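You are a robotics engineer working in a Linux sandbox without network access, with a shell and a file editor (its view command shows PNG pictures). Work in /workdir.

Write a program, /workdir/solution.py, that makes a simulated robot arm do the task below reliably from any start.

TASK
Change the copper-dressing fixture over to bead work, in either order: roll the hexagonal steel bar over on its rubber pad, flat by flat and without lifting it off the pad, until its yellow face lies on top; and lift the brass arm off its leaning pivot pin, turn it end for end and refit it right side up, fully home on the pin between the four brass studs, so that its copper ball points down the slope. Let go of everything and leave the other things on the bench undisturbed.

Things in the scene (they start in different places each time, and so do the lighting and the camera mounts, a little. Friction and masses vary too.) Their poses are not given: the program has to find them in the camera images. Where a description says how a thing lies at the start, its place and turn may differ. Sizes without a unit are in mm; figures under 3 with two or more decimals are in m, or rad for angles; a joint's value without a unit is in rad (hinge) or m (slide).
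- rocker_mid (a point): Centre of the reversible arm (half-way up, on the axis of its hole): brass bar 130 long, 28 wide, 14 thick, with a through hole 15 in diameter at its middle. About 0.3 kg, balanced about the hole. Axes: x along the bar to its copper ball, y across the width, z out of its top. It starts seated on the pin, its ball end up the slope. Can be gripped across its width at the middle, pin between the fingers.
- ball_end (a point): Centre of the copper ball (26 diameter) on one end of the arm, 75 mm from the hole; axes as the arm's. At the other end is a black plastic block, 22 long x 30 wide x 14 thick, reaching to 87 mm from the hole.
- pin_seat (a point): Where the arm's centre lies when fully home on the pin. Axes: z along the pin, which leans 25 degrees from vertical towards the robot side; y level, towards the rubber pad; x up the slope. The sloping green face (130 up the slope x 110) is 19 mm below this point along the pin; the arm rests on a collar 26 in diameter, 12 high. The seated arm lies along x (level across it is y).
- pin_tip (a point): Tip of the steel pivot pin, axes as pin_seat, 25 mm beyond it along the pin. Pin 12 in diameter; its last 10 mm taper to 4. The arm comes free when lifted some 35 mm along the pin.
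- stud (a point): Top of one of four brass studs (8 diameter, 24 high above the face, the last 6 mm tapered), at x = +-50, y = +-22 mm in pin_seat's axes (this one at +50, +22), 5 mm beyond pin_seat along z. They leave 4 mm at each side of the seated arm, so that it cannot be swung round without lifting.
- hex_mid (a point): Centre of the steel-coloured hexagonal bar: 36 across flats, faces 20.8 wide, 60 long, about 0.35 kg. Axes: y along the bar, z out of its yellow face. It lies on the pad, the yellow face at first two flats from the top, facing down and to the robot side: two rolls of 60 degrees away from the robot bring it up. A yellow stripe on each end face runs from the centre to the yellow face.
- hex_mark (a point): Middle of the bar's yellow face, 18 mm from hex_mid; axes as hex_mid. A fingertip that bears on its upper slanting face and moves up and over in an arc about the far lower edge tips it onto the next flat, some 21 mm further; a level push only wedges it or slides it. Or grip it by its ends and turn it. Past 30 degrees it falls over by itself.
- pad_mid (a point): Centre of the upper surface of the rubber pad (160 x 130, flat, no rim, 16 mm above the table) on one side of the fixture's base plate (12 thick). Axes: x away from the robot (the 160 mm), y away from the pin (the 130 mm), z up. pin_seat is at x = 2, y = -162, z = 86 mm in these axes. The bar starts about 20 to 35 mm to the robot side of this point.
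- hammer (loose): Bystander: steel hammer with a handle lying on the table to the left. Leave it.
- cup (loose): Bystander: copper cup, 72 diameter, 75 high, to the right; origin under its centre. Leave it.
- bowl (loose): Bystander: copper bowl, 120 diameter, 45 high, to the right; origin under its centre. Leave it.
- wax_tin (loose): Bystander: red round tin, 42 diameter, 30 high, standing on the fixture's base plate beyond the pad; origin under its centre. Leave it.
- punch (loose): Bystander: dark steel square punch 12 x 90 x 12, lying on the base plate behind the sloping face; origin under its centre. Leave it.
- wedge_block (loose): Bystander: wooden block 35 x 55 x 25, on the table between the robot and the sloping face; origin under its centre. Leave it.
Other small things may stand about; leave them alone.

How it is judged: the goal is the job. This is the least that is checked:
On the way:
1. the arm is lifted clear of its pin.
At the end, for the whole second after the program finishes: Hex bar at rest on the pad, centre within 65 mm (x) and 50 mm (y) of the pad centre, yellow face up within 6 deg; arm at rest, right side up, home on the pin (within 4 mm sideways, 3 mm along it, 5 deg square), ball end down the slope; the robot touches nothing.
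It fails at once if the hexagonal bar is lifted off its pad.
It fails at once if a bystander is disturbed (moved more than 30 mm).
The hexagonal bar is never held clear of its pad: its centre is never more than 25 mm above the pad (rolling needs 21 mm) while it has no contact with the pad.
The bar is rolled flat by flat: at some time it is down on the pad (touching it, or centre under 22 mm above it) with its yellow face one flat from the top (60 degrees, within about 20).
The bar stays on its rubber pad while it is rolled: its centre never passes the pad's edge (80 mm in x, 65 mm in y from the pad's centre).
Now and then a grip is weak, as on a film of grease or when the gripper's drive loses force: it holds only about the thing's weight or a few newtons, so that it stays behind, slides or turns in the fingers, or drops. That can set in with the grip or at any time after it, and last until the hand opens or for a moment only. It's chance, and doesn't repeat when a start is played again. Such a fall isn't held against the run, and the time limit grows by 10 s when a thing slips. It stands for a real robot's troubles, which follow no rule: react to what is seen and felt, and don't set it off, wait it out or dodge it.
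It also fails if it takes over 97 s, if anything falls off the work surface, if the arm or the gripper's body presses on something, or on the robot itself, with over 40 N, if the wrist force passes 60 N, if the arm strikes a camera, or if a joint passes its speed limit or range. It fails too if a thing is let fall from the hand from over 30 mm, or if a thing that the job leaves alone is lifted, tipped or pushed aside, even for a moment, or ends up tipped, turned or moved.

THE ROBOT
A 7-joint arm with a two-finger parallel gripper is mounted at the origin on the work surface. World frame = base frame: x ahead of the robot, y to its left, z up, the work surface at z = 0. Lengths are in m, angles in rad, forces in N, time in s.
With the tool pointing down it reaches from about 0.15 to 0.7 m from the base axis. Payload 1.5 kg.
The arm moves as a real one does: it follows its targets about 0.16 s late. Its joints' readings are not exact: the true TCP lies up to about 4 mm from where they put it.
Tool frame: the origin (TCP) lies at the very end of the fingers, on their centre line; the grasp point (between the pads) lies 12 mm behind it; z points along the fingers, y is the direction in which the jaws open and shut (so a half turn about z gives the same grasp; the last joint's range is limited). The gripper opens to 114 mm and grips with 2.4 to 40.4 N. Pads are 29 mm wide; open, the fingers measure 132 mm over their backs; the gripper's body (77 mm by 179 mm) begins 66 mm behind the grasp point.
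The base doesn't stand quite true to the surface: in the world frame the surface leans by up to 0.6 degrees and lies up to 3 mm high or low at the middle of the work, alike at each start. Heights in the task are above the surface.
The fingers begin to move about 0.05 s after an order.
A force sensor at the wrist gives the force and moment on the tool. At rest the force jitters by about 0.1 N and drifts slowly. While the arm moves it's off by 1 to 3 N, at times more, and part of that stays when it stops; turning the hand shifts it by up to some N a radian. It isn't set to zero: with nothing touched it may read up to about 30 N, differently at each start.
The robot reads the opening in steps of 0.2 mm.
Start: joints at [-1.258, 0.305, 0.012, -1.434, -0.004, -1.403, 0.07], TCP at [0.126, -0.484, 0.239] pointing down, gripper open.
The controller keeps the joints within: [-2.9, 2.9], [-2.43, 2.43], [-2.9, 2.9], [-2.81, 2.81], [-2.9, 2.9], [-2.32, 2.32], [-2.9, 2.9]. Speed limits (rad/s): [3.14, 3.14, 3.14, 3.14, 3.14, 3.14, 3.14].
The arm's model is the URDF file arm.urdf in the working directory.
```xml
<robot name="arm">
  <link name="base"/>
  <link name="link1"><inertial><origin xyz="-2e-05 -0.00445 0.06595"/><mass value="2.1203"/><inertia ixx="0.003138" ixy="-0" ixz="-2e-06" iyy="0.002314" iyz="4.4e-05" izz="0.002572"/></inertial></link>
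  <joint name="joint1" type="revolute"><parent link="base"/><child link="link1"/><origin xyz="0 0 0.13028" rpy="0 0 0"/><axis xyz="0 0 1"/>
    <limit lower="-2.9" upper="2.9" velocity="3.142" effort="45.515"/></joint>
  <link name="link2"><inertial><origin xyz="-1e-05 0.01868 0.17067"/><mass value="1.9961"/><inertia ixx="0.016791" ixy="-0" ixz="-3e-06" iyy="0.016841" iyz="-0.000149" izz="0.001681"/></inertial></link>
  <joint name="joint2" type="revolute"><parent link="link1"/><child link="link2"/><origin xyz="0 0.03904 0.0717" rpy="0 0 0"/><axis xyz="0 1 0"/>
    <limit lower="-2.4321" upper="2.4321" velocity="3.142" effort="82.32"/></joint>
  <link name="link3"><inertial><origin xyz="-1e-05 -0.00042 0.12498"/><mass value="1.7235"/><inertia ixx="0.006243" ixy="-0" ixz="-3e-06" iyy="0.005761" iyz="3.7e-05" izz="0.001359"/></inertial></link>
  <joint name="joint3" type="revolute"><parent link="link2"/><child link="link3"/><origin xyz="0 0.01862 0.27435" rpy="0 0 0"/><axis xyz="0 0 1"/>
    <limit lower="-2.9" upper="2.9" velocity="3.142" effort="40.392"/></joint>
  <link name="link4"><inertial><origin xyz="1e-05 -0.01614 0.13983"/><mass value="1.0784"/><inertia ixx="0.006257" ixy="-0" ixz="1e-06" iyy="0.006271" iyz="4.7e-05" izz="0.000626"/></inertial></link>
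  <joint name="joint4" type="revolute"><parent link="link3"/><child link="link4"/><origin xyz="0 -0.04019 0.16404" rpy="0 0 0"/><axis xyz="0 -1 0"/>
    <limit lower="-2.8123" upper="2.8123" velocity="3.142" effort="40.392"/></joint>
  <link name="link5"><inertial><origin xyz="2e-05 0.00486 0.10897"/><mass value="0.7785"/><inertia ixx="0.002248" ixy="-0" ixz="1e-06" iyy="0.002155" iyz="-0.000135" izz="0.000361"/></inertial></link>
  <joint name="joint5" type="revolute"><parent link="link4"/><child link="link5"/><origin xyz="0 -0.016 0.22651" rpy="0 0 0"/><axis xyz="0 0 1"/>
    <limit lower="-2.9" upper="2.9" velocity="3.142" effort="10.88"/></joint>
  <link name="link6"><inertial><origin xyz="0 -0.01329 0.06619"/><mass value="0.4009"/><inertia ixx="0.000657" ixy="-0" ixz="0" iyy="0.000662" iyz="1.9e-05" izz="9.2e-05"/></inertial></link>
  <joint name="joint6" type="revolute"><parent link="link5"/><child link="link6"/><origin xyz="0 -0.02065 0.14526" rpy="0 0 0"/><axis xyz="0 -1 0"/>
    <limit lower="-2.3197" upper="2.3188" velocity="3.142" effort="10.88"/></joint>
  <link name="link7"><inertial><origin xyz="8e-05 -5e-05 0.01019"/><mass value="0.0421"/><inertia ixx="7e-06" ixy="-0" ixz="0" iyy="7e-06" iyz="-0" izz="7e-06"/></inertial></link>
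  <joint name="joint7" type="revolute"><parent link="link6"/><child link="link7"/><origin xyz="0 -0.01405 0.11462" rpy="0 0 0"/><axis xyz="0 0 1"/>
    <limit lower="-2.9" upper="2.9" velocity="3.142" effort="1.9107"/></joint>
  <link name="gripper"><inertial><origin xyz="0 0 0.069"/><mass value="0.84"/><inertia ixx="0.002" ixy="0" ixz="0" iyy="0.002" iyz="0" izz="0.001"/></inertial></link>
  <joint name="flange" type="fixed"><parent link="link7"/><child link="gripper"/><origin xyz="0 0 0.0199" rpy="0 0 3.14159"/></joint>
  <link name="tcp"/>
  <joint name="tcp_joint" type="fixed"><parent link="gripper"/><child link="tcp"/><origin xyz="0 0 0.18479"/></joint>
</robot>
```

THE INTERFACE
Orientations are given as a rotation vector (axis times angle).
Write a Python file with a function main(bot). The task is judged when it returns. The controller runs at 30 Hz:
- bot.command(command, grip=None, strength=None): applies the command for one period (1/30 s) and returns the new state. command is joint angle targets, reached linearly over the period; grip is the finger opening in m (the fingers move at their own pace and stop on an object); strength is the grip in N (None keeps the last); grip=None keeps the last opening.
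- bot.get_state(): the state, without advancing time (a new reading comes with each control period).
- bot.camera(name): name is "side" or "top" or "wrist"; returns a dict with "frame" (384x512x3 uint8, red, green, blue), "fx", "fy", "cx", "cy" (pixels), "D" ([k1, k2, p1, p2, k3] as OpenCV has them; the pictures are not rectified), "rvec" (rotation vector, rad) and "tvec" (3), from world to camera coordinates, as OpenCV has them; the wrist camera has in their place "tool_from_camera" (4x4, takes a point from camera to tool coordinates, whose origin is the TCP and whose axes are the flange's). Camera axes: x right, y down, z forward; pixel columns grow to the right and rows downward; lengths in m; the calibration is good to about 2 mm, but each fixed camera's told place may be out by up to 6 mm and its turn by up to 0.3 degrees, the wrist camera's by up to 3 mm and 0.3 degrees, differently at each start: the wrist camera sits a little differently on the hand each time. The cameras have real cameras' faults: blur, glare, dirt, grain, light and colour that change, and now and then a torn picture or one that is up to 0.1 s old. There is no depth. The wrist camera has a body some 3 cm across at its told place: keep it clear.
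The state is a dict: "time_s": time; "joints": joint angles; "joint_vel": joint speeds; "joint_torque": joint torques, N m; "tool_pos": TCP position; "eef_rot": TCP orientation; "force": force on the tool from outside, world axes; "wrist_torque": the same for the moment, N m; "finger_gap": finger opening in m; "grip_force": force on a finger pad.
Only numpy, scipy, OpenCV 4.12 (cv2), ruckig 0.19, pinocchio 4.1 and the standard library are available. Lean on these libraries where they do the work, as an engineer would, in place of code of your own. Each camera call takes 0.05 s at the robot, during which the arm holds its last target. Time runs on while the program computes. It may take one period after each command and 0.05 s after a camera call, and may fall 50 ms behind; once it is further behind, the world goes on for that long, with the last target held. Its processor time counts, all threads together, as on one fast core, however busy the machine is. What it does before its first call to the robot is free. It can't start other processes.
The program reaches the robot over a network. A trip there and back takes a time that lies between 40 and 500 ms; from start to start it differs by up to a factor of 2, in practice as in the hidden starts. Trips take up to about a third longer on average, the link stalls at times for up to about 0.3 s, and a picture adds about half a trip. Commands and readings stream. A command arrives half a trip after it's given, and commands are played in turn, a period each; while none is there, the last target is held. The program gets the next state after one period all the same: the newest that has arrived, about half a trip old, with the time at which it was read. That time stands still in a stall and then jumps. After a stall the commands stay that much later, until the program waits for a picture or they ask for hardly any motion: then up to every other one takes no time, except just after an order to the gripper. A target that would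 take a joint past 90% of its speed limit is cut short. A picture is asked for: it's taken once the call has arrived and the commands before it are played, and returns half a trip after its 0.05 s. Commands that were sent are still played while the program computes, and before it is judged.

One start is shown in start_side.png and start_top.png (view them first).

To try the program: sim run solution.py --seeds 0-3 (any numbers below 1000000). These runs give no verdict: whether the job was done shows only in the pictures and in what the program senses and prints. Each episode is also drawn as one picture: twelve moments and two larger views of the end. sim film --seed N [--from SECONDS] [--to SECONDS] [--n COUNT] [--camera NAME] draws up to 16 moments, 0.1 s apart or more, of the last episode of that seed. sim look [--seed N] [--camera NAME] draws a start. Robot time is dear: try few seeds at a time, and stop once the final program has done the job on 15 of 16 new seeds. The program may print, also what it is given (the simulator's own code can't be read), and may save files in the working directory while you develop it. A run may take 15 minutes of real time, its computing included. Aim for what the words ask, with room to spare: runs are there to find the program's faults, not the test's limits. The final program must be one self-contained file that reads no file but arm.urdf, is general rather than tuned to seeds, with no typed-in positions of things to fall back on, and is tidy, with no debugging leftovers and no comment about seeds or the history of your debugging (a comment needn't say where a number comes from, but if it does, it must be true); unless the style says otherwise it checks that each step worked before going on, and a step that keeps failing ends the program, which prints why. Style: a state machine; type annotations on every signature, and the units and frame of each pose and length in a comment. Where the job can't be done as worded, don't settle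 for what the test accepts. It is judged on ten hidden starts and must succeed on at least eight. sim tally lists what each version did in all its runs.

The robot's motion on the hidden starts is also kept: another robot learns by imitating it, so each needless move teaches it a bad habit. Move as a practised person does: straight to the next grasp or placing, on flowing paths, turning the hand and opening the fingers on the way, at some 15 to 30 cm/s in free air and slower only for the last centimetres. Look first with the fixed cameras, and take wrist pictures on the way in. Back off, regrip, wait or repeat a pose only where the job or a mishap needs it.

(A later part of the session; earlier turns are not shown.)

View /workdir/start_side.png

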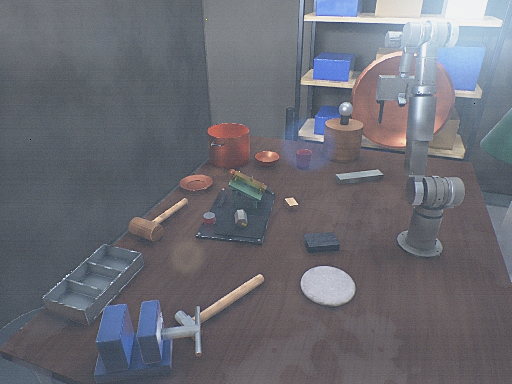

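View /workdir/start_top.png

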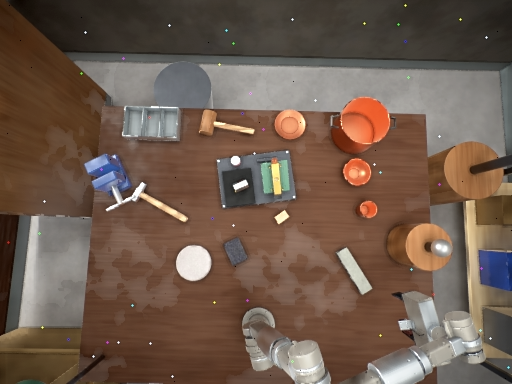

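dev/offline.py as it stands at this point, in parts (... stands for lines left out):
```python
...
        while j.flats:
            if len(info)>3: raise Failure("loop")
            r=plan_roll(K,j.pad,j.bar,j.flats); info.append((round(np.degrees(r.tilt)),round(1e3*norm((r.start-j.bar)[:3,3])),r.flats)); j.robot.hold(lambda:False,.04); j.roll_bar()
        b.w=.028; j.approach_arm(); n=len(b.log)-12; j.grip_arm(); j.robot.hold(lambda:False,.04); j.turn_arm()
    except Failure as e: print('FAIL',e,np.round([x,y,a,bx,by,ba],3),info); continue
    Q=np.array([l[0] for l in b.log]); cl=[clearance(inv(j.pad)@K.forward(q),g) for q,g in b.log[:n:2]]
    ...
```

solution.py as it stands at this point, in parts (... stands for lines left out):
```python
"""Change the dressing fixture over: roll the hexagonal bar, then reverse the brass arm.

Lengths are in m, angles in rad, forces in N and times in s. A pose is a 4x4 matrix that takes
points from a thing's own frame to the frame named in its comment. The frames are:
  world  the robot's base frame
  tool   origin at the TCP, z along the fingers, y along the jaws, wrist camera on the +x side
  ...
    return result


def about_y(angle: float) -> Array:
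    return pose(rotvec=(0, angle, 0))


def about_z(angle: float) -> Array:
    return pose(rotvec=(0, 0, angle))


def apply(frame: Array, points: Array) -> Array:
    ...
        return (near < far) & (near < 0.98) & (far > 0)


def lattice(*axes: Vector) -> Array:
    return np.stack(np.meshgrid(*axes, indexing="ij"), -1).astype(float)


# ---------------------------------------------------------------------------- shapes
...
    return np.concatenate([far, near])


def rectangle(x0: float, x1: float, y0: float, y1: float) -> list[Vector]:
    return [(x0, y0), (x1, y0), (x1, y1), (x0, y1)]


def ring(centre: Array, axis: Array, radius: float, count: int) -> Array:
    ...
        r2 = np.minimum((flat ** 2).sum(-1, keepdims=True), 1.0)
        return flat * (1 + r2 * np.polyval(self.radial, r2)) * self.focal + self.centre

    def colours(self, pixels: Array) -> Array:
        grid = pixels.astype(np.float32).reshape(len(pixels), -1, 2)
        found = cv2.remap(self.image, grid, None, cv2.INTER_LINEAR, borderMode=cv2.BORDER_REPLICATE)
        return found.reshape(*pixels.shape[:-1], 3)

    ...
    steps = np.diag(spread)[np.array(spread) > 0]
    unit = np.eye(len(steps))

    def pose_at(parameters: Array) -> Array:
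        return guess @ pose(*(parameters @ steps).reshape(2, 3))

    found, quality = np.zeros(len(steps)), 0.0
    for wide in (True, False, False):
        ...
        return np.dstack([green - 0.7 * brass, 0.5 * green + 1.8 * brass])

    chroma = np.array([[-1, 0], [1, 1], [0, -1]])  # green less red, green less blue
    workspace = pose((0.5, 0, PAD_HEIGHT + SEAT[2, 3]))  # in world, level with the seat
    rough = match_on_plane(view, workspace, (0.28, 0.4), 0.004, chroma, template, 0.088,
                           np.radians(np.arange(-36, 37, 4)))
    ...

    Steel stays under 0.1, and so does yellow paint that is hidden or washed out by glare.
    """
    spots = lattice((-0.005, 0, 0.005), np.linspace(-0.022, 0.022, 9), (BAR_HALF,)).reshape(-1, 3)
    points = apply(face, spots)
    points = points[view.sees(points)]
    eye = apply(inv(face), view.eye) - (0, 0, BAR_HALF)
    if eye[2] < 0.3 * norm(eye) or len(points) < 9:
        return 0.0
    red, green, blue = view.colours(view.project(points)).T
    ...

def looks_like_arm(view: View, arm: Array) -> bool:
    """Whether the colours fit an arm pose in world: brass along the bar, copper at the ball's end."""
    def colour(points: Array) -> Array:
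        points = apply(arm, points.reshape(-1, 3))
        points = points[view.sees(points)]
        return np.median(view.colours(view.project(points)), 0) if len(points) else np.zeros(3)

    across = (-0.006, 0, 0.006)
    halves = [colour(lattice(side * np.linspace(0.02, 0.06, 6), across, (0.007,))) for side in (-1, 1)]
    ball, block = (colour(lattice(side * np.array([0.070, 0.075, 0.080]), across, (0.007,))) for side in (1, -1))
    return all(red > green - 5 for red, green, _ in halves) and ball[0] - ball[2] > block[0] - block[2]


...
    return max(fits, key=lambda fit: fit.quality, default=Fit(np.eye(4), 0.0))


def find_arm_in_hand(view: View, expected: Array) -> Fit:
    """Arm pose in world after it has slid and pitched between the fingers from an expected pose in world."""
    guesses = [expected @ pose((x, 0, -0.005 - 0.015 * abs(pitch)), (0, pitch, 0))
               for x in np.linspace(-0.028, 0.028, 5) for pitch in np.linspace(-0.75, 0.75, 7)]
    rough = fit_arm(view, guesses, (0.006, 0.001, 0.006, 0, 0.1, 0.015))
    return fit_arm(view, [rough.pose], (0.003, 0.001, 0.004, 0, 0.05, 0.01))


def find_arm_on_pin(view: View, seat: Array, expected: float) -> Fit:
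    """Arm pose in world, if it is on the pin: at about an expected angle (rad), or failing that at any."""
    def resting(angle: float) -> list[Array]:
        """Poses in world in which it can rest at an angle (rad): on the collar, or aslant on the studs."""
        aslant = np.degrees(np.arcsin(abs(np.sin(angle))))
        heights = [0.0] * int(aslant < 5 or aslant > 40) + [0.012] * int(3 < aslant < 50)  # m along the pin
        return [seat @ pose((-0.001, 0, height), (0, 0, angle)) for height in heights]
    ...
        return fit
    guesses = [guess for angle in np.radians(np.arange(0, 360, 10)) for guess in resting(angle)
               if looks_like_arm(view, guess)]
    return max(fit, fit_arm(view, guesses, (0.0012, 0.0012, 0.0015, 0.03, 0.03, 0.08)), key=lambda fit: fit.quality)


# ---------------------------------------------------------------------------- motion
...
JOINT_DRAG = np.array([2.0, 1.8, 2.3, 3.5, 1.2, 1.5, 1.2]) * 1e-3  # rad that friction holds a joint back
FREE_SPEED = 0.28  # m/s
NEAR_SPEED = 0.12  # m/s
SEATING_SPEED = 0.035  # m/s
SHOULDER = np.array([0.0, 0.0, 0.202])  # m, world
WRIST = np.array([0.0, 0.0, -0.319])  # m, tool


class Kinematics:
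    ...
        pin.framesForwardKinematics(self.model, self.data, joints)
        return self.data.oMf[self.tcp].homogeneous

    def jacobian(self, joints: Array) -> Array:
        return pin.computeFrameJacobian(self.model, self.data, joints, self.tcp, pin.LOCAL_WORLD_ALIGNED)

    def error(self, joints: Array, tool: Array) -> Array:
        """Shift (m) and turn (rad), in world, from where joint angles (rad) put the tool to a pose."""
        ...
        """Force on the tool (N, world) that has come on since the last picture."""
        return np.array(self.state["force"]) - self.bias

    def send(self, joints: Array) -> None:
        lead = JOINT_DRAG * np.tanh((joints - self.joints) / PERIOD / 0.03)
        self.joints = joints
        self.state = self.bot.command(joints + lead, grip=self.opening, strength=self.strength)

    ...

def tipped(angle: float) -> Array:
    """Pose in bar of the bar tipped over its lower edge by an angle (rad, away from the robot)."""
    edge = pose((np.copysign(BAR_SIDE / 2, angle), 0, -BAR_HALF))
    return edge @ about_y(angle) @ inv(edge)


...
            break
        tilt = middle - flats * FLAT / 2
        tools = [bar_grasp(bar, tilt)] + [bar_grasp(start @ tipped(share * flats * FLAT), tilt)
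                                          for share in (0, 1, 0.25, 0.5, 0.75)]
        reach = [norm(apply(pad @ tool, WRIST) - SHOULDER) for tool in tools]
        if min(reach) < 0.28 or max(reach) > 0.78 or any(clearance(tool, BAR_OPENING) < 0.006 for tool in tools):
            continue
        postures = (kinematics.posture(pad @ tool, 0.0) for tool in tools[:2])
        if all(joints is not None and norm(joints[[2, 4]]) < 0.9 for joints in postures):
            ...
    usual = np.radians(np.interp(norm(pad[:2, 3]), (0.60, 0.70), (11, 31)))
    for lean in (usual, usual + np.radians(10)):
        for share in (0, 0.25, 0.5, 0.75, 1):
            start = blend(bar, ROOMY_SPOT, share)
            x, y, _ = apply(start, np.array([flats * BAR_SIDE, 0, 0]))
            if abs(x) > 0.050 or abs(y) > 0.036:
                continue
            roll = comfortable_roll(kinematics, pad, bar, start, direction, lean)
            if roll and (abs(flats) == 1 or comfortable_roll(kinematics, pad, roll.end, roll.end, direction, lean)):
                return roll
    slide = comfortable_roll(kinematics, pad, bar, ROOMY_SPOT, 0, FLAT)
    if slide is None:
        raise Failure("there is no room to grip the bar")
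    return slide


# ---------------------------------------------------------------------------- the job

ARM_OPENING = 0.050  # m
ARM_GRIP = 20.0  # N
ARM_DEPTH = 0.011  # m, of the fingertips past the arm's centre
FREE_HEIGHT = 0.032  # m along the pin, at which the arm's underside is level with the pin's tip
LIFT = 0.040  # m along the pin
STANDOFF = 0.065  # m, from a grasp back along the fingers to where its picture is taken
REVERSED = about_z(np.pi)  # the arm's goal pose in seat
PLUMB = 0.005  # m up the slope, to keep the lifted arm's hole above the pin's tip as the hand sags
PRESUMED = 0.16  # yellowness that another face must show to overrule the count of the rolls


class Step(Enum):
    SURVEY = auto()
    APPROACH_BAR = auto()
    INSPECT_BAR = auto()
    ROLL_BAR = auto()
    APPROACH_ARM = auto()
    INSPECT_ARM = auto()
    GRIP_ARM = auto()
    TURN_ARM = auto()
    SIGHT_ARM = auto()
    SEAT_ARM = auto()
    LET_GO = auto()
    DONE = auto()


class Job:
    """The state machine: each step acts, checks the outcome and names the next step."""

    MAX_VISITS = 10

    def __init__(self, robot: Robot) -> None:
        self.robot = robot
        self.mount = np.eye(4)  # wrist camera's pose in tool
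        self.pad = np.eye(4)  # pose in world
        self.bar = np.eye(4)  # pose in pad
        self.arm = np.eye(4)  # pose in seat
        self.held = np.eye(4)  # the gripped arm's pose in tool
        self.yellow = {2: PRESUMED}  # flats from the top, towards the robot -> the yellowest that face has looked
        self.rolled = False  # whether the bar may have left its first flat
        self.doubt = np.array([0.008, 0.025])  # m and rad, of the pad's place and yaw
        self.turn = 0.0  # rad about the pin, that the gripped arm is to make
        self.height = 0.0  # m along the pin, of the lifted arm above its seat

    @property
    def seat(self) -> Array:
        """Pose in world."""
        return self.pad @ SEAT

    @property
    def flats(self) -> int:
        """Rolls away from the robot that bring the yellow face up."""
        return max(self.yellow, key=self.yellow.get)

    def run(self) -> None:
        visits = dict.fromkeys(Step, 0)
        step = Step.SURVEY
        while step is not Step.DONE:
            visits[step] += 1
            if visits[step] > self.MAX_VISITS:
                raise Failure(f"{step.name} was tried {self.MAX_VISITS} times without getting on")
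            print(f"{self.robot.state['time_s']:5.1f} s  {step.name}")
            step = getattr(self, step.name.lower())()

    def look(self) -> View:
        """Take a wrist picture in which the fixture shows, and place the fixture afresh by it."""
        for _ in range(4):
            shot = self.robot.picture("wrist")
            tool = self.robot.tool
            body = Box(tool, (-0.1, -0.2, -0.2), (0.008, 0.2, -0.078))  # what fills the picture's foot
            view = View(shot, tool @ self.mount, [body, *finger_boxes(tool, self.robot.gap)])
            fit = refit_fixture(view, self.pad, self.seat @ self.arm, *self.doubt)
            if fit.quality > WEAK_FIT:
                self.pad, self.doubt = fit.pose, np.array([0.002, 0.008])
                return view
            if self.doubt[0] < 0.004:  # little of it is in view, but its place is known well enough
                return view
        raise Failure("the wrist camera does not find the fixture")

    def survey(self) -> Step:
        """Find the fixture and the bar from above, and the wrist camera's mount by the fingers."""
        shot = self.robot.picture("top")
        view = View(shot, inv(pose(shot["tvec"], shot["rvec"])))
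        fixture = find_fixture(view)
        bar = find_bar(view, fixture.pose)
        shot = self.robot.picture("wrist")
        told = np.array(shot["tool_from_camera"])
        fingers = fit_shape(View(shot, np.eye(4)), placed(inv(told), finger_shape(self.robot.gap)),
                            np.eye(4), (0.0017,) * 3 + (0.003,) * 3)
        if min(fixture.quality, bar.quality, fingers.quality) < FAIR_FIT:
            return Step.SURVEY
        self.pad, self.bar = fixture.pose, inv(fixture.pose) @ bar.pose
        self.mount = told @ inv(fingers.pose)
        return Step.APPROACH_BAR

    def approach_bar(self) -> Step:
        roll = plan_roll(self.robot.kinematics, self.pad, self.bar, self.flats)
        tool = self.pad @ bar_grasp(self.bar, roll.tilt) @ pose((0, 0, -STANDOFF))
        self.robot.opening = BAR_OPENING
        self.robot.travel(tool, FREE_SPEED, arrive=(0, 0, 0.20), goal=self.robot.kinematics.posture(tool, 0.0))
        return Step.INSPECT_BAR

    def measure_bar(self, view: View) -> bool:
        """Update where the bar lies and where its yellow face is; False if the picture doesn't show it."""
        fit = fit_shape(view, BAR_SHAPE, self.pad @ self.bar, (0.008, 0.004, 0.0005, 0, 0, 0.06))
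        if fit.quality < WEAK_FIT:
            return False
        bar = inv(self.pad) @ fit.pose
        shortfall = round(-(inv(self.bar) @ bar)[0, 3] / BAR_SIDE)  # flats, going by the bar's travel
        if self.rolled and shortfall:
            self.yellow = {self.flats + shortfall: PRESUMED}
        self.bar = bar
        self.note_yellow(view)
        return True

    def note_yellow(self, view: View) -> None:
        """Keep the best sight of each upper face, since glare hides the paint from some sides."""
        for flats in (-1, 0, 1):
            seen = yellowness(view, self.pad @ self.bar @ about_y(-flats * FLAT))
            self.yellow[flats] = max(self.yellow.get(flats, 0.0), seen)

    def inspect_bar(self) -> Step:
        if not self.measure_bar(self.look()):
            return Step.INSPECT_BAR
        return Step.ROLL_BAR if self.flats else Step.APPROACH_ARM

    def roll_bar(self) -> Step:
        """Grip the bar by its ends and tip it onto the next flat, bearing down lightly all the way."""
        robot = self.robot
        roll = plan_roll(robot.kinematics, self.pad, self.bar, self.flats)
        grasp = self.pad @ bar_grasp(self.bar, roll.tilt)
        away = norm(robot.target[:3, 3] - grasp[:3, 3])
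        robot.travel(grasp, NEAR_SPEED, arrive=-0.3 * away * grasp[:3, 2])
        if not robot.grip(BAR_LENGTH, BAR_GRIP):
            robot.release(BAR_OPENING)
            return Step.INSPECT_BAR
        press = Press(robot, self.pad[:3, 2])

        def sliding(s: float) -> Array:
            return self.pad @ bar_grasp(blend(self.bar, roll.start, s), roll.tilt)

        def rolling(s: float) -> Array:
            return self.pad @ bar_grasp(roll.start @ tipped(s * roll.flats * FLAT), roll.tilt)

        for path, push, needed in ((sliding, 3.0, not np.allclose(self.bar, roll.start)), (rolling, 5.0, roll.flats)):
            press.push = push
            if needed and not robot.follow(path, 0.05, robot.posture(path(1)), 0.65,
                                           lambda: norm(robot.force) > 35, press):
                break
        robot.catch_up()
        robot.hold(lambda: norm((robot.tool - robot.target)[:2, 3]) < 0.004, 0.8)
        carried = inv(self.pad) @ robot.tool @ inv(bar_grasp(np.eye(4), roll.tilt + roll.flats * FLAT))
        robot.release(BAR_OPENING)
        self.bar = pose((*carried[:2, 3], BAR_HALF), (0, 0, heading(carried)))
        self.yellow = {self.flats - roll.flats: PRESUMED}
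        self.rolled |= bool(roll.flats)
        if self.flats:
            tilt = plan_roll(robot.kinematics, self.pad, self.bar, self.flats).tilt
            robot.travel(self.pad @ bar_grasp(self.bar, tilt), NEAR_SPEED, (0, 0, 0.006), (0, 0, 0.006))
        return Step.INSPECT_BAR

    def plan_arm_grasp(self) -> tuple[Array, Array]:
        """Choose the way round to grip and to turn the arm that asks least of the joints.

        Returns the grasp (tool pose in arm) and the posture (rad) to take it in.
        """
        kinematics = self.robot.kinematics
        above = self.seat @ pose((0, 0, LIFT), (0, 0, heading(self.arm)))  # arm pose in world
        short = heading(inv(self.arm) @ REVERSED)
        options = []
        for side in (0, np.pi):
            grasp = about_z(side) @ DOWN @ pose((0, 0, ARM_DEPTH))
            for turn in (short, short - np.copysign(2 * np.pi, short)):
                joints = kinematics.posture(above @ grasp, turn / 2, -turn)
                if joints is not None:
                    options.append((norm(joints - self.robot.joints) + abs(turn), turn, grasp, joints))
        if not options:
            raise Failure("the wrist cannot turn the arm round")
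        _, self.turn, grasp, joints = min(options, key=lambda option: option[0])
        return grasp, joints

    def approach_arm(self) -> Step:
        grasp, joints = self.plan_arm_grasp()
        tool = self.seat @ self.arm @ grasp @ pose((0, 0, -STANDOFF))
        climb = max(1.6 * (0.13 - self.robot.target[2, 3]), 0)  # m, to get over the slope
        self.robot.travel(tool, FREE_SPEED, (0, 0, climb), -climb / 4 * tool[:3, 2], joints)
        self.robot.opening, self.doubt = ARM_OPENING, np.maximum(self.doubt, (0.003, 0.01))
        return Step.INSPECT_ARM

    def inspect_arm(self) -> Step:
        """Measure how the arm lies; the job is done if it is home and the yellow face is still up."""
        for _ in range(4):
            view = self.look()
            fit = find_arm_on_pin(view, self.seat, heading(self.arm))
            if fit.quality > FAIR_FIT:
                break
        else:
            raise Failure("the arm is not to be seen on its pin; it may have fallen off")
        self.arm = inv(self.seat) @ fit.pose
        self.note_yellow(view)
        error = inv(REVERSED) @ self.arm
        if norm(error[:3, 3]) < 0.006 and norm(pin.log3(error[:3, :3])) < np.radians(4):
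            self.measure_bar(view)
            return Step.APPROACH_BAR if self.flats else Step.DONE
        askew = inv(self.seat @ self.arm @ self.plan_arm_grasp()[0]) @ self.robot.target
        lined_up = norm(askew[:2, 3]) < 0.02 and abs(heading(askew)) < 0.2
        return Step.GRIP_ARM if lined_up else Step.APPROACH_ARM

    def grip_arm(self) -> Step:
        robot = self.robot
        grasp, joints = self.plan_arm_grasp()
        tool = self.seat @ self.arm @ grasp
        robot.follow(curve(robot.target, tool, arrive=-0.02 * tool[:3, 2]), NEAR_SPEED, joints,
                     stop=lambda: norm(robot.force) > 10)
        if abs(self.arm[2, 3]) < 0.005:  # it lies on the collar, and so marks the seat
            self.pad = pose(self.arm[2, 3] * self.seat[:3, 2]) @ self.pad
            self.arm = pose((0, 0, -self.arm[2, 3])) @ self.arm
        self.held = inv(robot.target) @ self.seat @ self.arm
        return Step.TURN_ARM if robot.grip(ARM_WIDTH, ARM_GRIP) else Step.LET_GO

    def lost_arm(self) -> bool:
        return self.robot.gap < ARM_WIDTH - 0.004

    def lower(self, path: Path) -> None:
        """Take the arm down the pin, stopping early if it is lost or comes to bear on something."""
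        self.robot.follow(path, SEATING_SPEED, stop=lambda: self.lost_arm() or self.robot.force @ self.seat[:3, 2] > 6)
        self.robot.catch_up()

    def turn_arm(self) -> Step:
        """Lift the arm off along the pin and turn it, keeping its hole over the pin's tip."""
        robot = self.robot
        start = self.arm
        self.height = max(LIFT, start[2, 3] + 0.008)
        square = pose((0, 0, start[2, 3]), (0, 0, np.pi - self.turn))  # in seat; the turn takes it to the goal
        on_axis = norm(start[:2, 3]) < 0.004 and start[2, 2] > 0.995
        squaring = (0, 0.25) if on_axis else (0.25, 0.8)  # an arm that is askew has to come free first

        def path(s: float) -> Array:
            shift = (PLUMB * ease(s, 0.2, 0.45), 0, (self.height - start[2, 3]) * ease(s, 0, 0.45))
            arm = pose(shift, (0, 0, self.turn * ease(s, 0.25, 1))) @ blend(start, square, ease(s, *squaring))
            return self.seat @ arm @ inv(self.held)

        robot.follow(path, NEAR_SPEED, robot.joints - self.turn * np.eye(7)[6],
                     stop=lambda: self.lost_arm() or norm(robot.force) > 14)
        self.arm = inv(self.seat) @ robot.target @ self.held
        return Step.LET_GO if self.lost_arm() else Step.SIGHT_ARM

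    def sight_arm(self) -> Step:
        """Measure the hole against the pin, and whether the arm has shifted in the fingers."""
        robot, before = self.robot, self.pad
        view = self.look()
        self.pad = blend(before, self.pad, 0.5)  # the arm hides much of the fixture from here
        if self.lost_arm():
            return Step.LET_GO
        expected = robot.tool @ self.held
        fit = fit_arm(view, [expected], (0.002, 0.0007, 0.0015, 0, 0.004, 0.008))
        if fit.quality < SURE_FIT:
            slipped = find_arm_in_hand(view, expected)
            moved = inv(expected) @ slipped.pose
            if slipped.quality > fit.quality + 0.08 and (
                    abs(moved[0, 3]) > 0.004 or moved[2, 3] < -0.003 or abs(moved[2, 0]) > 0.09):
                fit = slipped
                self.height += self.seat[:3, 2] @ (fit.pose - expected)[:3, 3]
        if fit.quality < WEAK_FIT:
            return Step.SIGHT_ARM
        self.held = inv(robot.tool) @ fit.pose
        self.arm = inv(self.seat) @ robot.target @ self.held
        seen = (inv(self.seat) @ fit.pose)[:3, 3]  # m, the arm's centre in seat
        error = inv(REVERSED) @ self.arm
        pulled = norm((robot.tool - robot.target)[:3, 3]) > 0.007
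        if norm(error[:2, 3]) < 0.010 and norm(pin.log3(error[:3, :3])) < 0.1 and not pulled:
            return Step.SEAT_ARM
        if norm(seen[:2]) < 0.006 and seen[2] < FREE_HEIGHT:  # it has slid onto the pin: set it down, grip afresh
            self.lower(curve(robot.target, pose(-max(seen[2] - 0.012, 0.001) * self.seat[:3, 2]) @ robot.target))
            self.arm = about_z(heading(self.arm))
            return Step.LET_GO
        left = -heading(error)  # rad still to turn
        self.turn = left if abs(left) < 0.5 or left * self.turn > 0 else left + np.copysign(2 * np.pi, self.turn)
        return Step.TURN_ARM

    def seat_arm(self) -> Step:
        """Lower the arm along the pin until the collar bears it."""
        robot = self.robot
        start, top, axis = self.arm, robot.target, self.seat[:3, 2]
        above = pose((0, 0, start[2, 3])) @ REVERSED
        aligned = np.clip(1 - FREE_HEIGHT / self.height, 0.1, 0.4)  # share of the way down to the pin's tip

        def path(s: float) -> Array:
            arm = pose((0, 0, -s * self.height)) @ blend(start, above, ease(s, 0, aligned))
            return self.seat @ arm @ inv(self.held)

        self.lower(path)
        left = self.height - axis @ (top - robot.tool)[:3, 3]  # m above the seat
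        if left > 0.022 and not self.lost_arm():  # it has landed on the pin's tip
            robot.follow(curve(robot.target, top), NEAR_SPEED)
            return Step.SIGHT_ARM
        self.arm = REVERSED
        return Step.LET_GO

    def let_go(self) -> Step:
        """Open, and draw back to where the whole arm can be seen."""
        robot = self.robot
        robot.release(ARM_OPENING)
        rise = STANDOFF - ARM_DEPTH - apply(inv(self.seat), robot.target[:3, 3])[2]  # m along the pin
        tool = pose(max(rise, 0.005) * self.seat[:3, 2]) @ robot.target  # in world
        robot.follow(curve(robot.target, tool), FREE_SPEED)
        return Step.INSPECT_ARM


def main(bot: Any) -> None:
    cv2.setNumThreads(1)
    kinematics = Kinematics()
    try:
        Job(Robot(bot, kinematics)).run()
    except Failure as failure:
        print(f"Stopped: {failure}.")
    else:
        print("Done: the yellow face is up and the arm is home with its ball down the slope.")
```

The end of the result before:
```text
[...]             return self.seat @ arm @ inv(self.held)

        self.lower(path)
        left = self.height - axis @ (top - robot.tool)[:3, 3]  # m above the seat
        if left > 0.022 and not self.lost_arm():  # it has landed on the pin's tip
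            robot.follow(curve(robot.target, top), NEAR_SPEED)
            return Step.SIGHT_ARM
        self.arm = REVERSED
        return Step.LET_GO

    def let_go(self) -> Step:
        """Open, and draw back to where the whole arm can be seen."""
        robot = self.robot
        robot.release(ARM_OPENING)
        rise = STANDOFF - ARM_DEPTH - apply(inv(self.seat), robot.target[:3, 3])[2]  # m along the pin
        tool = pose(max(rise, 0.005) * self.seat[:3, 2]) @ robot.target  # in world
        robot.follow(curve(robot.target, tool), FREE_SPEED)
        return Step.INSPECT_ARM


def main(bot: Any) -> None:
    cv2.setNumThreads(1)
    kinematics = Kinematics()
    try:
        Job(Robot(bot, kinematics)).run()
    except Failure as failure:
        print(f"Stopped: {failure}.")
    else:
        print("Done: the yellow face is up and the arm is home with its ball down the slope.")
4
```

```bash
cd /workdir && python - <<'E'
s=open('solution.py').read()
head=s[:s.index('# ---------------------------------------------------------------------------- the job')]
job='''# ---------------------------------------------------------------------------- the job

ARM_OPENING = 0.050  # m
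ARM_GRIP = 20.0  # N
ARM_DEPTH = 0.011  # m, of the fingertips past the arm's centre
STUD_HEIGHT = 0.012  # m along the pin, at which the arm's underside is level with the studs' tops
TIP_HEIGHT = 0.032  # m along the pin, at which it is level with the pin's tip
CLEAR_HEIGHT = 0.037  # m along the pin, at which the arm is surely free
LIFT = 0.042  # m along the pin
PLUMB = 0.005  # m up the slope, to keep the lifted arm's hole above the pin's tip as the hand sags
STANDOFF = 0.065  # m, from a grasp back along the fingers to where its picture is taken
REVERSED = about_z(np.pi)  # the arm's goal pose in seat
PRESUMED = 0.16  # yellowness that another face must show to overrule the count of the rolls


class Step(Enum):
    SURVEY = auto()
    APPROACH_BAR = auto()
    INSPECT_BAR = auto()
    ROLL_BAR = auto()
    APPROACH_ARM = auto()
    INSPECT_ARM = auto()
    GRIP_ARM = auto()
    TURN_ARM = auto()
    SIGHT_ARM = auto()
    SEAT_ARM = auto()
    LET_GO = auto()
    DONE = auto()


class Job:
    """The state machine: each step acts or checks an outcome, and names the next step."""

    MAX_VISITS = 10

    def __init__(self, robot: Robot) -> None:
        self.robot = robot
        self.mount = np.eye(4)  # wrist camera's pose in tool
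        self.pad = np.eye(4)  # pose in world
        self.doubt = np.array([0.008, 0.025])  # m and rad, of the pad's place and yaw
        self.bar = np.eye(4)  # pose in pad
        self.yellow = {2: PRESUMED}  # yellowness of each face, by flats from the top towards the robot
        self.rolled = False  # whether the bar may have left its first flat
        self.arm = np.eye(4)  # pose in seat
        self.held = np.eye(4)  # the gripped arm's pose in tool
        self.turn = 0.0  # rad about the pin, that the gripped arm is to make
        self.height = 0.0  # m along the pin, of the lifted arm above its seat
        self.cleared = False  # whether the arm has been seen clear of the pin

    @property
    def seat(self) -> Array:
        """Pose in world."""
        return self.pad @ SEAT

    @property
    def pin_axis(self) -> Array:
        """Unit vector in world."""
        return self.seat[:3, 2]

    @property
    def flats(self) -> int:
        """Rolls away from the robot that bring the yellow face up."""
        return max(self.yellow, key=self.yellow.get)

    def run(self) -> None:
        actions = {Step.SURVEY: self.survey, Step.APPROACH_BAR: self.approach_bar,
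                   Step.INSPECT_BAR: self.inspect_bar, Step.ROLL_BAR: self.roll_bar,
                   Step.APPROACH_ARM: self.approach_arm, Step.INSPECT_ARM: self.inspect_arm,
                   Step.GRIP_ARM: self.grip_arm, Step.TURN_ARM: self.turn_arm, Step.SIGHT_ARM: self.sight_arm,
                   Step.SEAT_ARM: self.seat_arm, Step.LET_GO: self.let_go}
        visits = dict.fromkeys(Step, 0)
        step = Step.SURVEY
        while step is not Step.DONE:
            visits[step] += 1
            if visits[step] > self.MAX_VISITS:
                raise Failure(f"{step.name} was tried {self.MAX_VISITS} times without getting on")
            print(f"{self.robot.state['time_s']:5.1f} s  {step.name}")
            step = actions[step]()

    def look(self) -> View:
        """Take a wrist picture in which the fixture shows, and place the fixture afresh by it."""
        for _ in range(4):
            shot = self.robot.picture("wrist")
            tool = self.robot.tool  # pose in world
            body = Box(tool, (-0.1, -0.2, -0.2), (0.008, 0.2, -0.078))  # m, what fills the picture's foot
            view = View(shot, tool @ self.mount, [body, *finger_boxes(tool, self.robot.gap)])
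            fit = refit_fixture(view, self.pad, self.seat @ self.arm, *self.doubt)
            if fit.quality > WEAK_FIT:
                self.pad, self.doubt = fit.pose, np.array([0.002, 0.008])
                return view
            if self.doubt[0] < 0.004:  # little of it is in view, but its place is known well enough
                return view
        raise Failure("the wrist camera does not find the fixture")

    def survey(self) -> Step:
        """Find the fixture and the bar from above, and the wrist camera's mount by the fingers."""
        shot = self.robot.picture("top")
        view = View(shot, inv(pose(shot["tvec"], shot["rvec"])))
        fixture = find_fixture(view)
        bar = find_bar(view, fixture.pose)
        shot = self.robot.picture("wrist")
        told = np.array(shot["tool_from_camera"])  # camera pose in tool
        fingers = fit_shape(View(shot, np.eye(4)), placed(inv(told), finger_shape(self.robot.gap)),
                            np.eye(4), (0.0017,) * 3 + (0.003,) * 3)
        if min(fixture.quality, bar.quality, fingers.quality) < FAIR_FIT:
            return Step.SURVEY
        self.pad, self.bar = fixture.pose, inv(fixture.pose) @ bar.pose
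        self.mount = told @ inv(fingers.pose)
        return Step.APPROACH_BAR

    def approach_bar(self) -> Step:
        robot = self.robot
        roll = plan_roll(robot.kinematics, self.pad, self.bar, self.flats)
        tool = self.pad @ bar_grasp(self.bar, roll.tilt) @ pose((0, 0, -STANDOFF))  # in world
        robot.opening = BAR_OPENING
        robot.travel(tool, FREE_SPEED, arrive=(0, 0, 0.20), goal=robot.kinematics.posture(tool, 0.0))
        return Step.INSPECT_BAR

    def note_yellow(self, view: View) -> None:
        """Keep the best sight of each upper face, since glare hides the paint from some sides."""
        for flats in (-1, 0, 1):
            seen = yellowness(view, self.pad @ self.bar @ about_y(-flats * FLAT))
            self.yellow[flats] = max(self.yellow.get(flats, 0.0), seen)

    def measure_bar(self, view: View) -> bool:
        """Update where the bar lies and where its yellow face is; False if the picture doesn't show it."""
        fit = fit_shape(view, BAR_SHAPE, self.pad @ self.bar, (0.008, 0.004, 0.0005, 0, 0, 0.06))
        if fit.quality < WEAK_FIT:
            return False
        bar = inv(self.pad) @ fit.pose  # in pad
        shortfall = round(-(inv(self.bar) @ bar)[0, 3] / BAR_SIDE)  # flats, going by the bar's travel
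        if self.rolled and shortfall:
            self.yellow = {self.flats + shortfall: PRESUMED}
        self.bar = bar
        self.note_yellow(view)
        return True

    def inspect_bar(self) -> Step:
        if not self.measure_bar(self.look()):
            return Step.INSPECT_BAR
        return Step.ROLL_BAR if self.flats else Step.APPROACH_ARM

    def roll_bar(self) -> Step:
        """Grip the bar by its ends and tip it onto the next flat, bearing down lightly all the way."""
        robot = self.robot
        roll = plan_roll(robot.kinematics, self.pad, self.bar, self.flats)
        grasp = self.pad @ bar_grasp(self.bar, roll.tilt)  # tool pose in world
        away = norm(robot.target[:3, 3] - grasp[:3, 3])  # m
        robot.travel(grasp, NEAR_SPEED, arrive=-0.3 * away * grasp[:3, 2])
        if not robot.grip(BAR_LENGTH, BAR_GRIP):
            robot.release(BAR_OPENING)
            return Step.INSPECT_BAR
        press = Press(robot, self.pad[:3, 2])

        def sliding(s: float) -> Array:
            """Tool pose in world."""
            return self.pad @ bar_grasp(blend(self.bar, roll.start, s), roll.tilt)

        def rolling(s: float) -> Array:
            """Tool pose in world."""
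            return self.pad @ bar_grasp(roll.start @ tipped(s * roll.flats * FLAT), roll.tilt)

        def bear_along(path: Path, push: float) -> bool:
            """Follow a path with a push (N) on the pad; False if the bar jams."""
            press.push = push
            return robot.follow(path, ROLLING_SPEED, robot.posture(path(1)), ROLLING_RATE,
                                stop=lambda: norm(robot.force) > 35, offset=press)

        if (np.allclose(self.bar, roll.start) or bear_along(sliding, 3.0)) and roll.flats:
            bear_along(rolling, 5.0)
        robot.catch_up()
        robot.hold(lambda: norm((robot.tool - robot.target)[:2, 3]) < 0.004, 0.8)
        carried = inv(self.pad) @ robot.tool @ inv(bar_grasp(np.eye(4), roll.tilt))  # bar pose in pad
        robot.release(BAR_OPENING)
        made = round(np.arctan2(-carried[2, 0], carried[2, 2]) / FLAT)  # flats, going by the hand's tilt
        self.bar = pose((*carried[:2, 3], BAR_HALF), (0, 0, heading(carried @ about_y(-made * FLAT))))
        self.yellow = {self.flats - made: PRESUMED}
        self.rolled |= bool(made)
        if self.flats:
            tilt = plan_roll(robot.kinematics, self.pad, self.bar, self.flats).tilt
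            robot.travel(self.pad @ bar_grasp(self.bar, tilt), NEAR_SPEED, (0, 0, 0.006), (0, 0, 0.006))
        return Step.INSPECT_BAR

    def plan_arm_grasp(self) -> tuple[Array, Array]:
        """Choose the way round to grip and to turn the arm that asks least of the joints.

        Returns the grasp (tool pose in arm) and the posture (rad) to take it in.
        """
        kinematics = self.robot.kinematics
        above = self.seat @ pose((0, 0, LIFT), (0, 0, heading(self.arm)))  # arm pose in world
        short = heading(inv(self.arm) @ REVERSED)  # rad, the shorter turn to the goal
        options = []
        for side in (0, np.pi):
            grasp = about_z(side) @ DOWN @ pose((0, 0, ARM_DEPTH))
            for turn in (short, short - np.copysign(2 * np.pi, short)):
                joints = kinematics.posture(above @ grasp, turn / 2, -turn)
                if joints is not None:
                    options.append((norm(joints - self.robot.joints) + abs(turn), turn, grasp, joints))
        if not options:
            raise Failure("the wrist cannot turn the arm round")
        _, self.turn, grasp, joints = min(options, key=lambda option: option[0])
        return grasp, joints

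    def approach_arm(self) -> Step:
        grasp, joints = self.plan_arm_grasp()
        tool = self.seat @ self.arm @ grasp @ pose((0, 0, -STANDOFF))  # in world
        climb = max(1.6 * (0.13 - self.robot.target[2, 3]), 0)  # m, to get over the slope
        self.robot.travel(tool, FREE_SPEED, (0, 0, climb), -climb / 4 * tool[:3, 2], joints)
        self.robot.opening, self.doubt = ARM_OPENING, np.maximum(self.doubt, (0.003, 0.01))
        return Step.INSPECT_ARM

    def inspect_arm(self) -> Step:
        """Measure how the arm lies; the job is done if it is home and the yellow face is still up."""
        for _ in range(4):
            view = self.look()
            fit = find_arm_on_pin(view, self.seat, heading(self.arm))
            if fit.quality > FAIR_FIT:
                break
        else:
            raise Failure("the arm is not to be seen on its pin; it may have fallen off")
        self.arm = inv(self.seat) @ fit.pose
        self.note_yellow(view)
        error = inv(REVERSED) @ self.arm  # the arm's pose in its goal
        if self.cleared and norm(error[:3, 3]) < 0.006 and norm(pin.log3(error[:3, :3])) < np.radians(4):
            self.measure_bar(view)
            return Step.APPROACH_BAR if self.flats else Step.DONE
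        askew = inv(self.seat @ self.arm @ self.plan_arm_grasp()[0]) @ self.robot.target  # tool pose in grasp
        lined_up = norm(askew[:2, 3]) < 0.02 and abs(heading(askew)) < 0.2
        return Step.GRIP_ARM if lined_up else Step.APPROACH_ARM

    def grip_arm(self) -> Step:
        robot = self.robot
        grasp, joints = self.plan_arm_grasp()
        tool = self.seat @ self.arm @ grasp  # in world
        robot.follow(curve(robot.target, tool, arrive=-0.02 * tool[:3, 2]), NEAR_SPEED, joints,
                     stop=lambda: norm(robot.force) > 10)
        if abs(self.arm[2, 3]) < 0.005:  # it lies on the collar, and so marks the seat
            self.pad = pose(self.arm[2, 3] * self.pin_axis) @ self.pad
            self.arm = pose((0, 0, -self.arm[2, 3])) @ self.arm
        self.held = inv(robot.target) @ self.seat @ self.arm
        return Step.TURN_ARM if robot.grip(ARM_WIDTH, ARM_GRIP) else Step.LET_GO

    def lost_arm(self) -> bool:
        return self.robot.gap < ARM_WIDTH - 0.004

    def turn_arm(self) -> Step:
        """Lift the arm off along the pin and turn it, keeping its hole over the pin's tip."""
        robot = self.robot
        start = self.arm  # in seat
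        self.height = max(LIFT, start[2, 3] + 0.008)
        square = pose((0, 0, start[2, 3]), (0, 0, np.pi - self.turn))  # in seat, a turn short of the goal
        on_axis = norm(start[:2, 3]) < 0.004 and start[2, 2] > 0.995
        squaring = (0, 0.25) if on_axis else (0.25, 0.8)  # an arm that is askew has to come free first

        def path(s: float) -> Array:
            """Tool pose in world."""
            shift = (PLUMB * ease(s, 0.2, 0.45), 0, (self.height - start[2, 3]) * ease(s, 0, 0.45))  # m, seat
            squared = blend(start, square, ease(s, *squaring))  # arm pose in seat
            return self.seat @ pose(shift, (0, 0, self.turn * ease(s, 0.25, 1))) @ squared @ inv(self.held)

        robot.follow(path, NEAR_SPEED, robot.joints - self.turn * np.eye(7)[6],
                     stop=lambda: self.lost_arm() or norm(robot.force) > 14)
        self.arm = inv(self.seat) @ robot.target @ self.held
        self.height = self.arm[2, 3]
        return Step.LET_GO if self.lost_arm() else Step.SIGHT_ARM

    def lower(self, path: Path) -> None:
        """Take the arm down the pin, stopping early if it is lost or comes to bear on something."""
        robot = self.robot
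        robot.follow(path, SEATING_SPEED, stop=lambda: self.lost_arm() or robot.force @ self.pin_axis > 6)
        robot.catch_up()

    def sight_arm(self) -> Step:
        """Measure the hole against the pin, and whether the arm has shifted in the fingers."""
        robot = self.robot
        before = self.pad  # in world
        view = self.look()
        self.pad = blend(before, self.pad, 0.5)  # the arm hides much of the fixture from here
        if self.lost_arm():
            return Step.LET_GO
        expected = robot.tool @ self.held  # arm pose in world
        fit = find_arm_in_hand(view, expected)
        if fit.quality < WEAK_FIT:
            return Step.SIGHT_ARM
        self.height += min(self.pin_axis @ (fit.pose - expected)[:3, 3], 0)  # it can only have slid down
        self.held = inv(robot.tool) @ fit.pose
        self.arm = inv(self.seat) @ robot.target @ self.held
        error = inv(REVERSED) @ self.arm  # the arm's pose in its goal
        snagged = norm((robot.tool - robot.target)[:3, 3]) > 0.007
        self.cleared |= self.height > CLEAR_HEIGHT and not snagged
        lined_up = norm(error[:2, 3]) < 0.010 and norm(pin.log3(error[:3, :3])) < 0.1 and not snagged
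        if lined_up and self.cleared:
            return Step.SEAT_ARM
        x, y, z = (inv(self.seat) @ fit.pose)[:3, 3]  # m, the arm's centre in seat
        if not lined_up and np.hypot(x, y) < 0.006 and z < TIP_HEIGHT:  # slid onto the pin: grip it afresh
            self.lower(curve(robot.target, pose(-max(z - STUD_HEIGHT, 0.001) * self.pin_axis) @ robot.target))
            self.arm = about_z(heading(self.arm))
            return Step.LET_GO
        left = -heading(error)  # rad still to turn
        onward = abs(left) < 0.5 or left * self.turn > 0
        self.turn = left if onward else left + np.copysign(2 * np.pi, self.turn)
        return Step.TURN_ARM

    def seat_arm(self) -> Step:
        """Lower the arm along the pin until the collar bears it."""
        robot = self.robot
        top = robot.target  # tool pose in world
        start, above = self.arm, pose((0, 0, self.arm[2, 3])) @ REVERSED  # arm poses in seat
        aligned = np.clip(1 - TIP_HEIGHT / self.height, 0.1, 0.4)  # share of the way down to the pin's tip

        def path(s: float) -> Array:
            """Tool pose in world."""
            arm = pose((0, 0, -s * self.height)) @ blend(start, above, ease(s, 0, aligned))  # in seat
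            return self.seat @ arm @ inv(self.held)

        self.lower(path)
        left = self.height - self.pin_axis @ (top - robot.tool)[:3, 3]  # m above the seat
        if left > (STUD_HEIGHT + TIP_HEIGHT) / 2 and not self.lost_arm():  # it has landed on the pin's tip
            robot.follow(curve(robot.target, top), NEAR_SPEED)
            return Step.SIGHT_ARM
        self.arm = REVERSED
        return Step.LET_GO

    def let_go(self) -> Step:
        """Open, and draw back to where the whole arm can be seen."""
        robot = self.robot
        robot.release(ARM_OPENING)
        rise = STANDOFF - ARM_DEPTH - apply(inv(self.seat), robot.target[:3, 3])[2]  # m along the pin
        robot.follow(curve(robot.target, pose(max(rise, 0.005) * self.pin_axis) @ robot.target), FREE_SPEED)
        return Step.INSPECT_ARM


def main(bot: Any) -> None:
    cv2.setNumThreads(1)
    kinematics = Kinematics()
    try:
        Job(Robot(bot, kinematics)).run()
    except Failure as failure:
        print(f"Stopped: {failure}.")
    else:
        print("Done: the yellow face is up and the arm is home with its ball down the slope.")
'''
s=head+job
def rep(a,b,n=1):
    global s
    assert s.count(a)==n,(a,s.count(a)); s=s.replace(a,b)
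i=s.index('def find_arm_in_hand'); j=s.index('def find_arm_on_pin')
s=s[:i]+'''def find_arm_in_hand(view: View, expected: Array) -> Fit:
    """Arm pose in world: near an expected pose in world, or slid and pitched between the fingers."""
    firm = fit_arm(view, [expected], (0.002, 0.0007, 0.0015, 0, 0.004, 0.008))
    if firm.quality > SURE_FIT:
        return firm
    guesses = [expected @ pose((x, 0, -0.005 - 0.015 * abs(pitch)), (0, pitch, 0))  # in world
               for x in np.linspace(-0.028, 0.028, 5) for pitch in np.linspace(-0.75, 0.75, 7)]
    rough = fit_arm(view, guesses, (0.006, 0.001, 0.006, 0, 0.1, 0.015))
    slipped = fit_arm(view, [rough.pose], (0.003, 0.001, 0.004, 0, 0.05, 0.01))
    return slipped if slipped.quality > firm.quality + 0.08 else firm


'''+s[j:]
rep("SEATING_SPEED = 0.035  # m/s\n","SEATING_SPEED = 0.035  # m/s\nROLLING_SPEED = 0.05  # m/s\nROLLING_RATE = 0.65  # rad/s\n")
rep('''def about_y(angle: float) -> Array:
''','''def about_y(angle: float) -> Array:
    """Pose turned by an angle (rad) about its parent's y axis."""
''')
rep('''def about_z(angle: float) -> Array:
''','''def about_z(angle: float) -> Array:
    """Pose turned by an angle (rad) about its parent's z axis."""
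''')
rep('''def lattice(*axes: Vector) -> Array:
''','''def lattice(*axes: Vector) -> Array:
    """All points (m) that have the given coordinates (m) along each axis."""
''')
rep('''y0: float, y1: float) -> list[Vector]:
''','''y0: float, y1: float) -> list[Vector]:
    """Anticlockwise outline between the given bounds (m)."""
''')
rep('''    def jacobian(self, joints: Array) -> Array:
''','''    def jacobian(self, joints: Array) -> Array:
        """The tool's shift (m) and turn (rad) in world for each rad of the joints."""
''')
rep('''    def send(self, joints: Array) -> None:
''','''    def send(self, joints: Array) -> None:
        """Command joint angles (rad) for one period, leading each joint by its drag."""
''')
rep('''    def colours(self, pixels: Array) -> Array:
''','''    def colours(self, pixels: Array) -> Array:
        """Red, green and blue at places (px) in the picture."""
''')
rep('''    def pose_at(parameters: Array) -> Array:
''','''    def pose_at(parameters: Array) -> Array:
        """Pose in world, so many standard deviations from the guess."""
''')
rep('''    def colour(points: Array) -> Array:
''','''    def colour(points: Array) -> Array:
        """Median colour at some points (m, arm)."""
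''')
rep('''    across = (-0.006, 0, 0.006)
''','''    across = (-0.006, 0, 0.006)  # m, y in arm
''')
rep('''    ball, block = (colour(lattice(side * np.array([0.070, 0.075, 0.080]), across, (0.007,))) for side in (1, -1))
''','''    ball, block = (colour(lattice(side * np.linspace(0.07, 0.08, 3), across, (0.007,))) for side in (1, -1))
''')
rep('''    return max(fit, fit_arm(view, guesses, (0.0012, 0.0012, 0.0015, 0.03, 0.03, 0.08)), key=lambda fit: fit.quality)
''','''    other = fit_arm(view, guesses, (0.0012, 0.0012, 0.0015, 0.03, 0.03, 0.08))
    return other if other.quality > fit.quality else fit
''')
rep('''            if roll and (abs(flats) == 1 or comfortable_roll(kinematics, pad, roll.end, roll.end, direction, lean)):
''','''            if roll and (abs(flats) == 1
                         or comfortable_roll(kinematics, pad, roll.end, roll.end, direction, lean)):
''')
rep("            start = blend(bar, ROOMY_SPOT, share)\n            x, y, _ = apply(start, np.array([flats * BAR_SIDE, 0, 0]))\n","            start = blend(bar, ROOMY_SPOT, share)  # bar pose in pad\n            x, y, _ = apply(start, np.array([flats * BAR_SIDE, 0, 0]))  # m, where it ends up in pad\n")
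rep("                                          for share in (0, 1, 0.25, 0.5, 0.75)]\n","                                          for share in (0, 1, 0.25, 0.5, 0.75)]  # in pad\n")
rep("- SHOULDER) for tool in tools]\n        if min(reach) < 0.28 or max(reach) > 0.78 or any(clearance(tool, BAR_OPENING) < 0.006 for tool in tools):\n","- SHOULDER) for tool in tools]  # m\n        if (min(reach) < 0.28 or max(reach) > 0.78\n                or any(clearance(tool, BAR_OPENING) < 0.006 for tool in tools)):\n")
rep("(np.copysign(BAR_SIDE / 2, angle), 0, -BAR_HALF))\n","(np.copysign(BAR_SIDE / 2, angle), 0, -BAR_HALF))  # in bar\n")
rep("(BAR_HALF,)).reshape(-1, 3)\n    points = apply(face, spots)\n","(BAR_HALF,)).reshape(-1, 3)  # m, bar\n    points = apply(face, spots)  # m, world\n")
rep("view.eye) - (0, 0, BAR_HALF)\n","view.eye) - (0, 0, BAR_HALF)  # m, from the face's middle\n")
rep("# in world, level with the seat","# in world, middle of the area searched")
rep("Lengths are in m, angles in rad, forces in N and times in s. A pose is a 4x4 matrix that takes\npoints from a thing's own frame to the frame named in its comment. The frames are:","Lengths are in m, angles in rad, forces in N and times in s, bare numbers included. A pose is a 4x4\nmatrix that takes points from a thing's own frame to the frame named in its comment. The frames are:")
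open('solution.py','w').write(s)
E
awk 'length>112{print FILENAME": "FNR": "length}' solution.py; wc -l solution.py
python - <<'E'
import ast
t=ast.parse(open('/workdir/solution.py').read())
names={n.id for n in ast.walk(t) if isinstance(n,ast.Name) and isinstance(n.ctx,ast.Load)}|{n.attr for n in ast.walk(t) if isinstance(n,ast.Attribute)}
for n in ast.walk(t):
    if isinstance(n,ast.FunctionDef):
        if n.returns is None or any(a.annotation is None and a.arg!='self' for a in n.args.args): print('ann',n.name)
        if n.name not in names and not n.name.startswith('__'): print('unused',n.name)
for n in t.body:
    if isinstance(n,ast.Assign) and n.targets[0].id not in names: print('unused',n.targets[0].id)
E
sed -i 's/j.robot.hold(lambda:False,.04); j.turn_arm()/j.robot.hold(lambda:False,.04); j.turn_arm(); j.seat_arm(); j.let_go()/' dev/offline.py
timeout 900 python dev/offline.py 150 5 | cut -c1-200
```

```text
1159 solution.py
unused main
[[ 0.005  2.001 15.494 19.767  0.124  0.202  2.233  0.533  2.     0.    23.956]
 [ 0.012  2.001 21.634 21.6    0.636  0.569  2.651  0.737  2.     1.    33.35 ]
 [ 0.026  2.002 22.356 22.47   1.031  0.827  2.696  1.177  2.     1.    37.573]
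 [ 0.041  2.003 22.444 24.267  1.348  0.985  2.758  1.412  3.     1.    41.414]] [ 0.01453878  2.00140813 21.22122509 21.52222222  0.67310623  0.57933179  2.63665786  0.82207533  2.00666667  0.6333333
```

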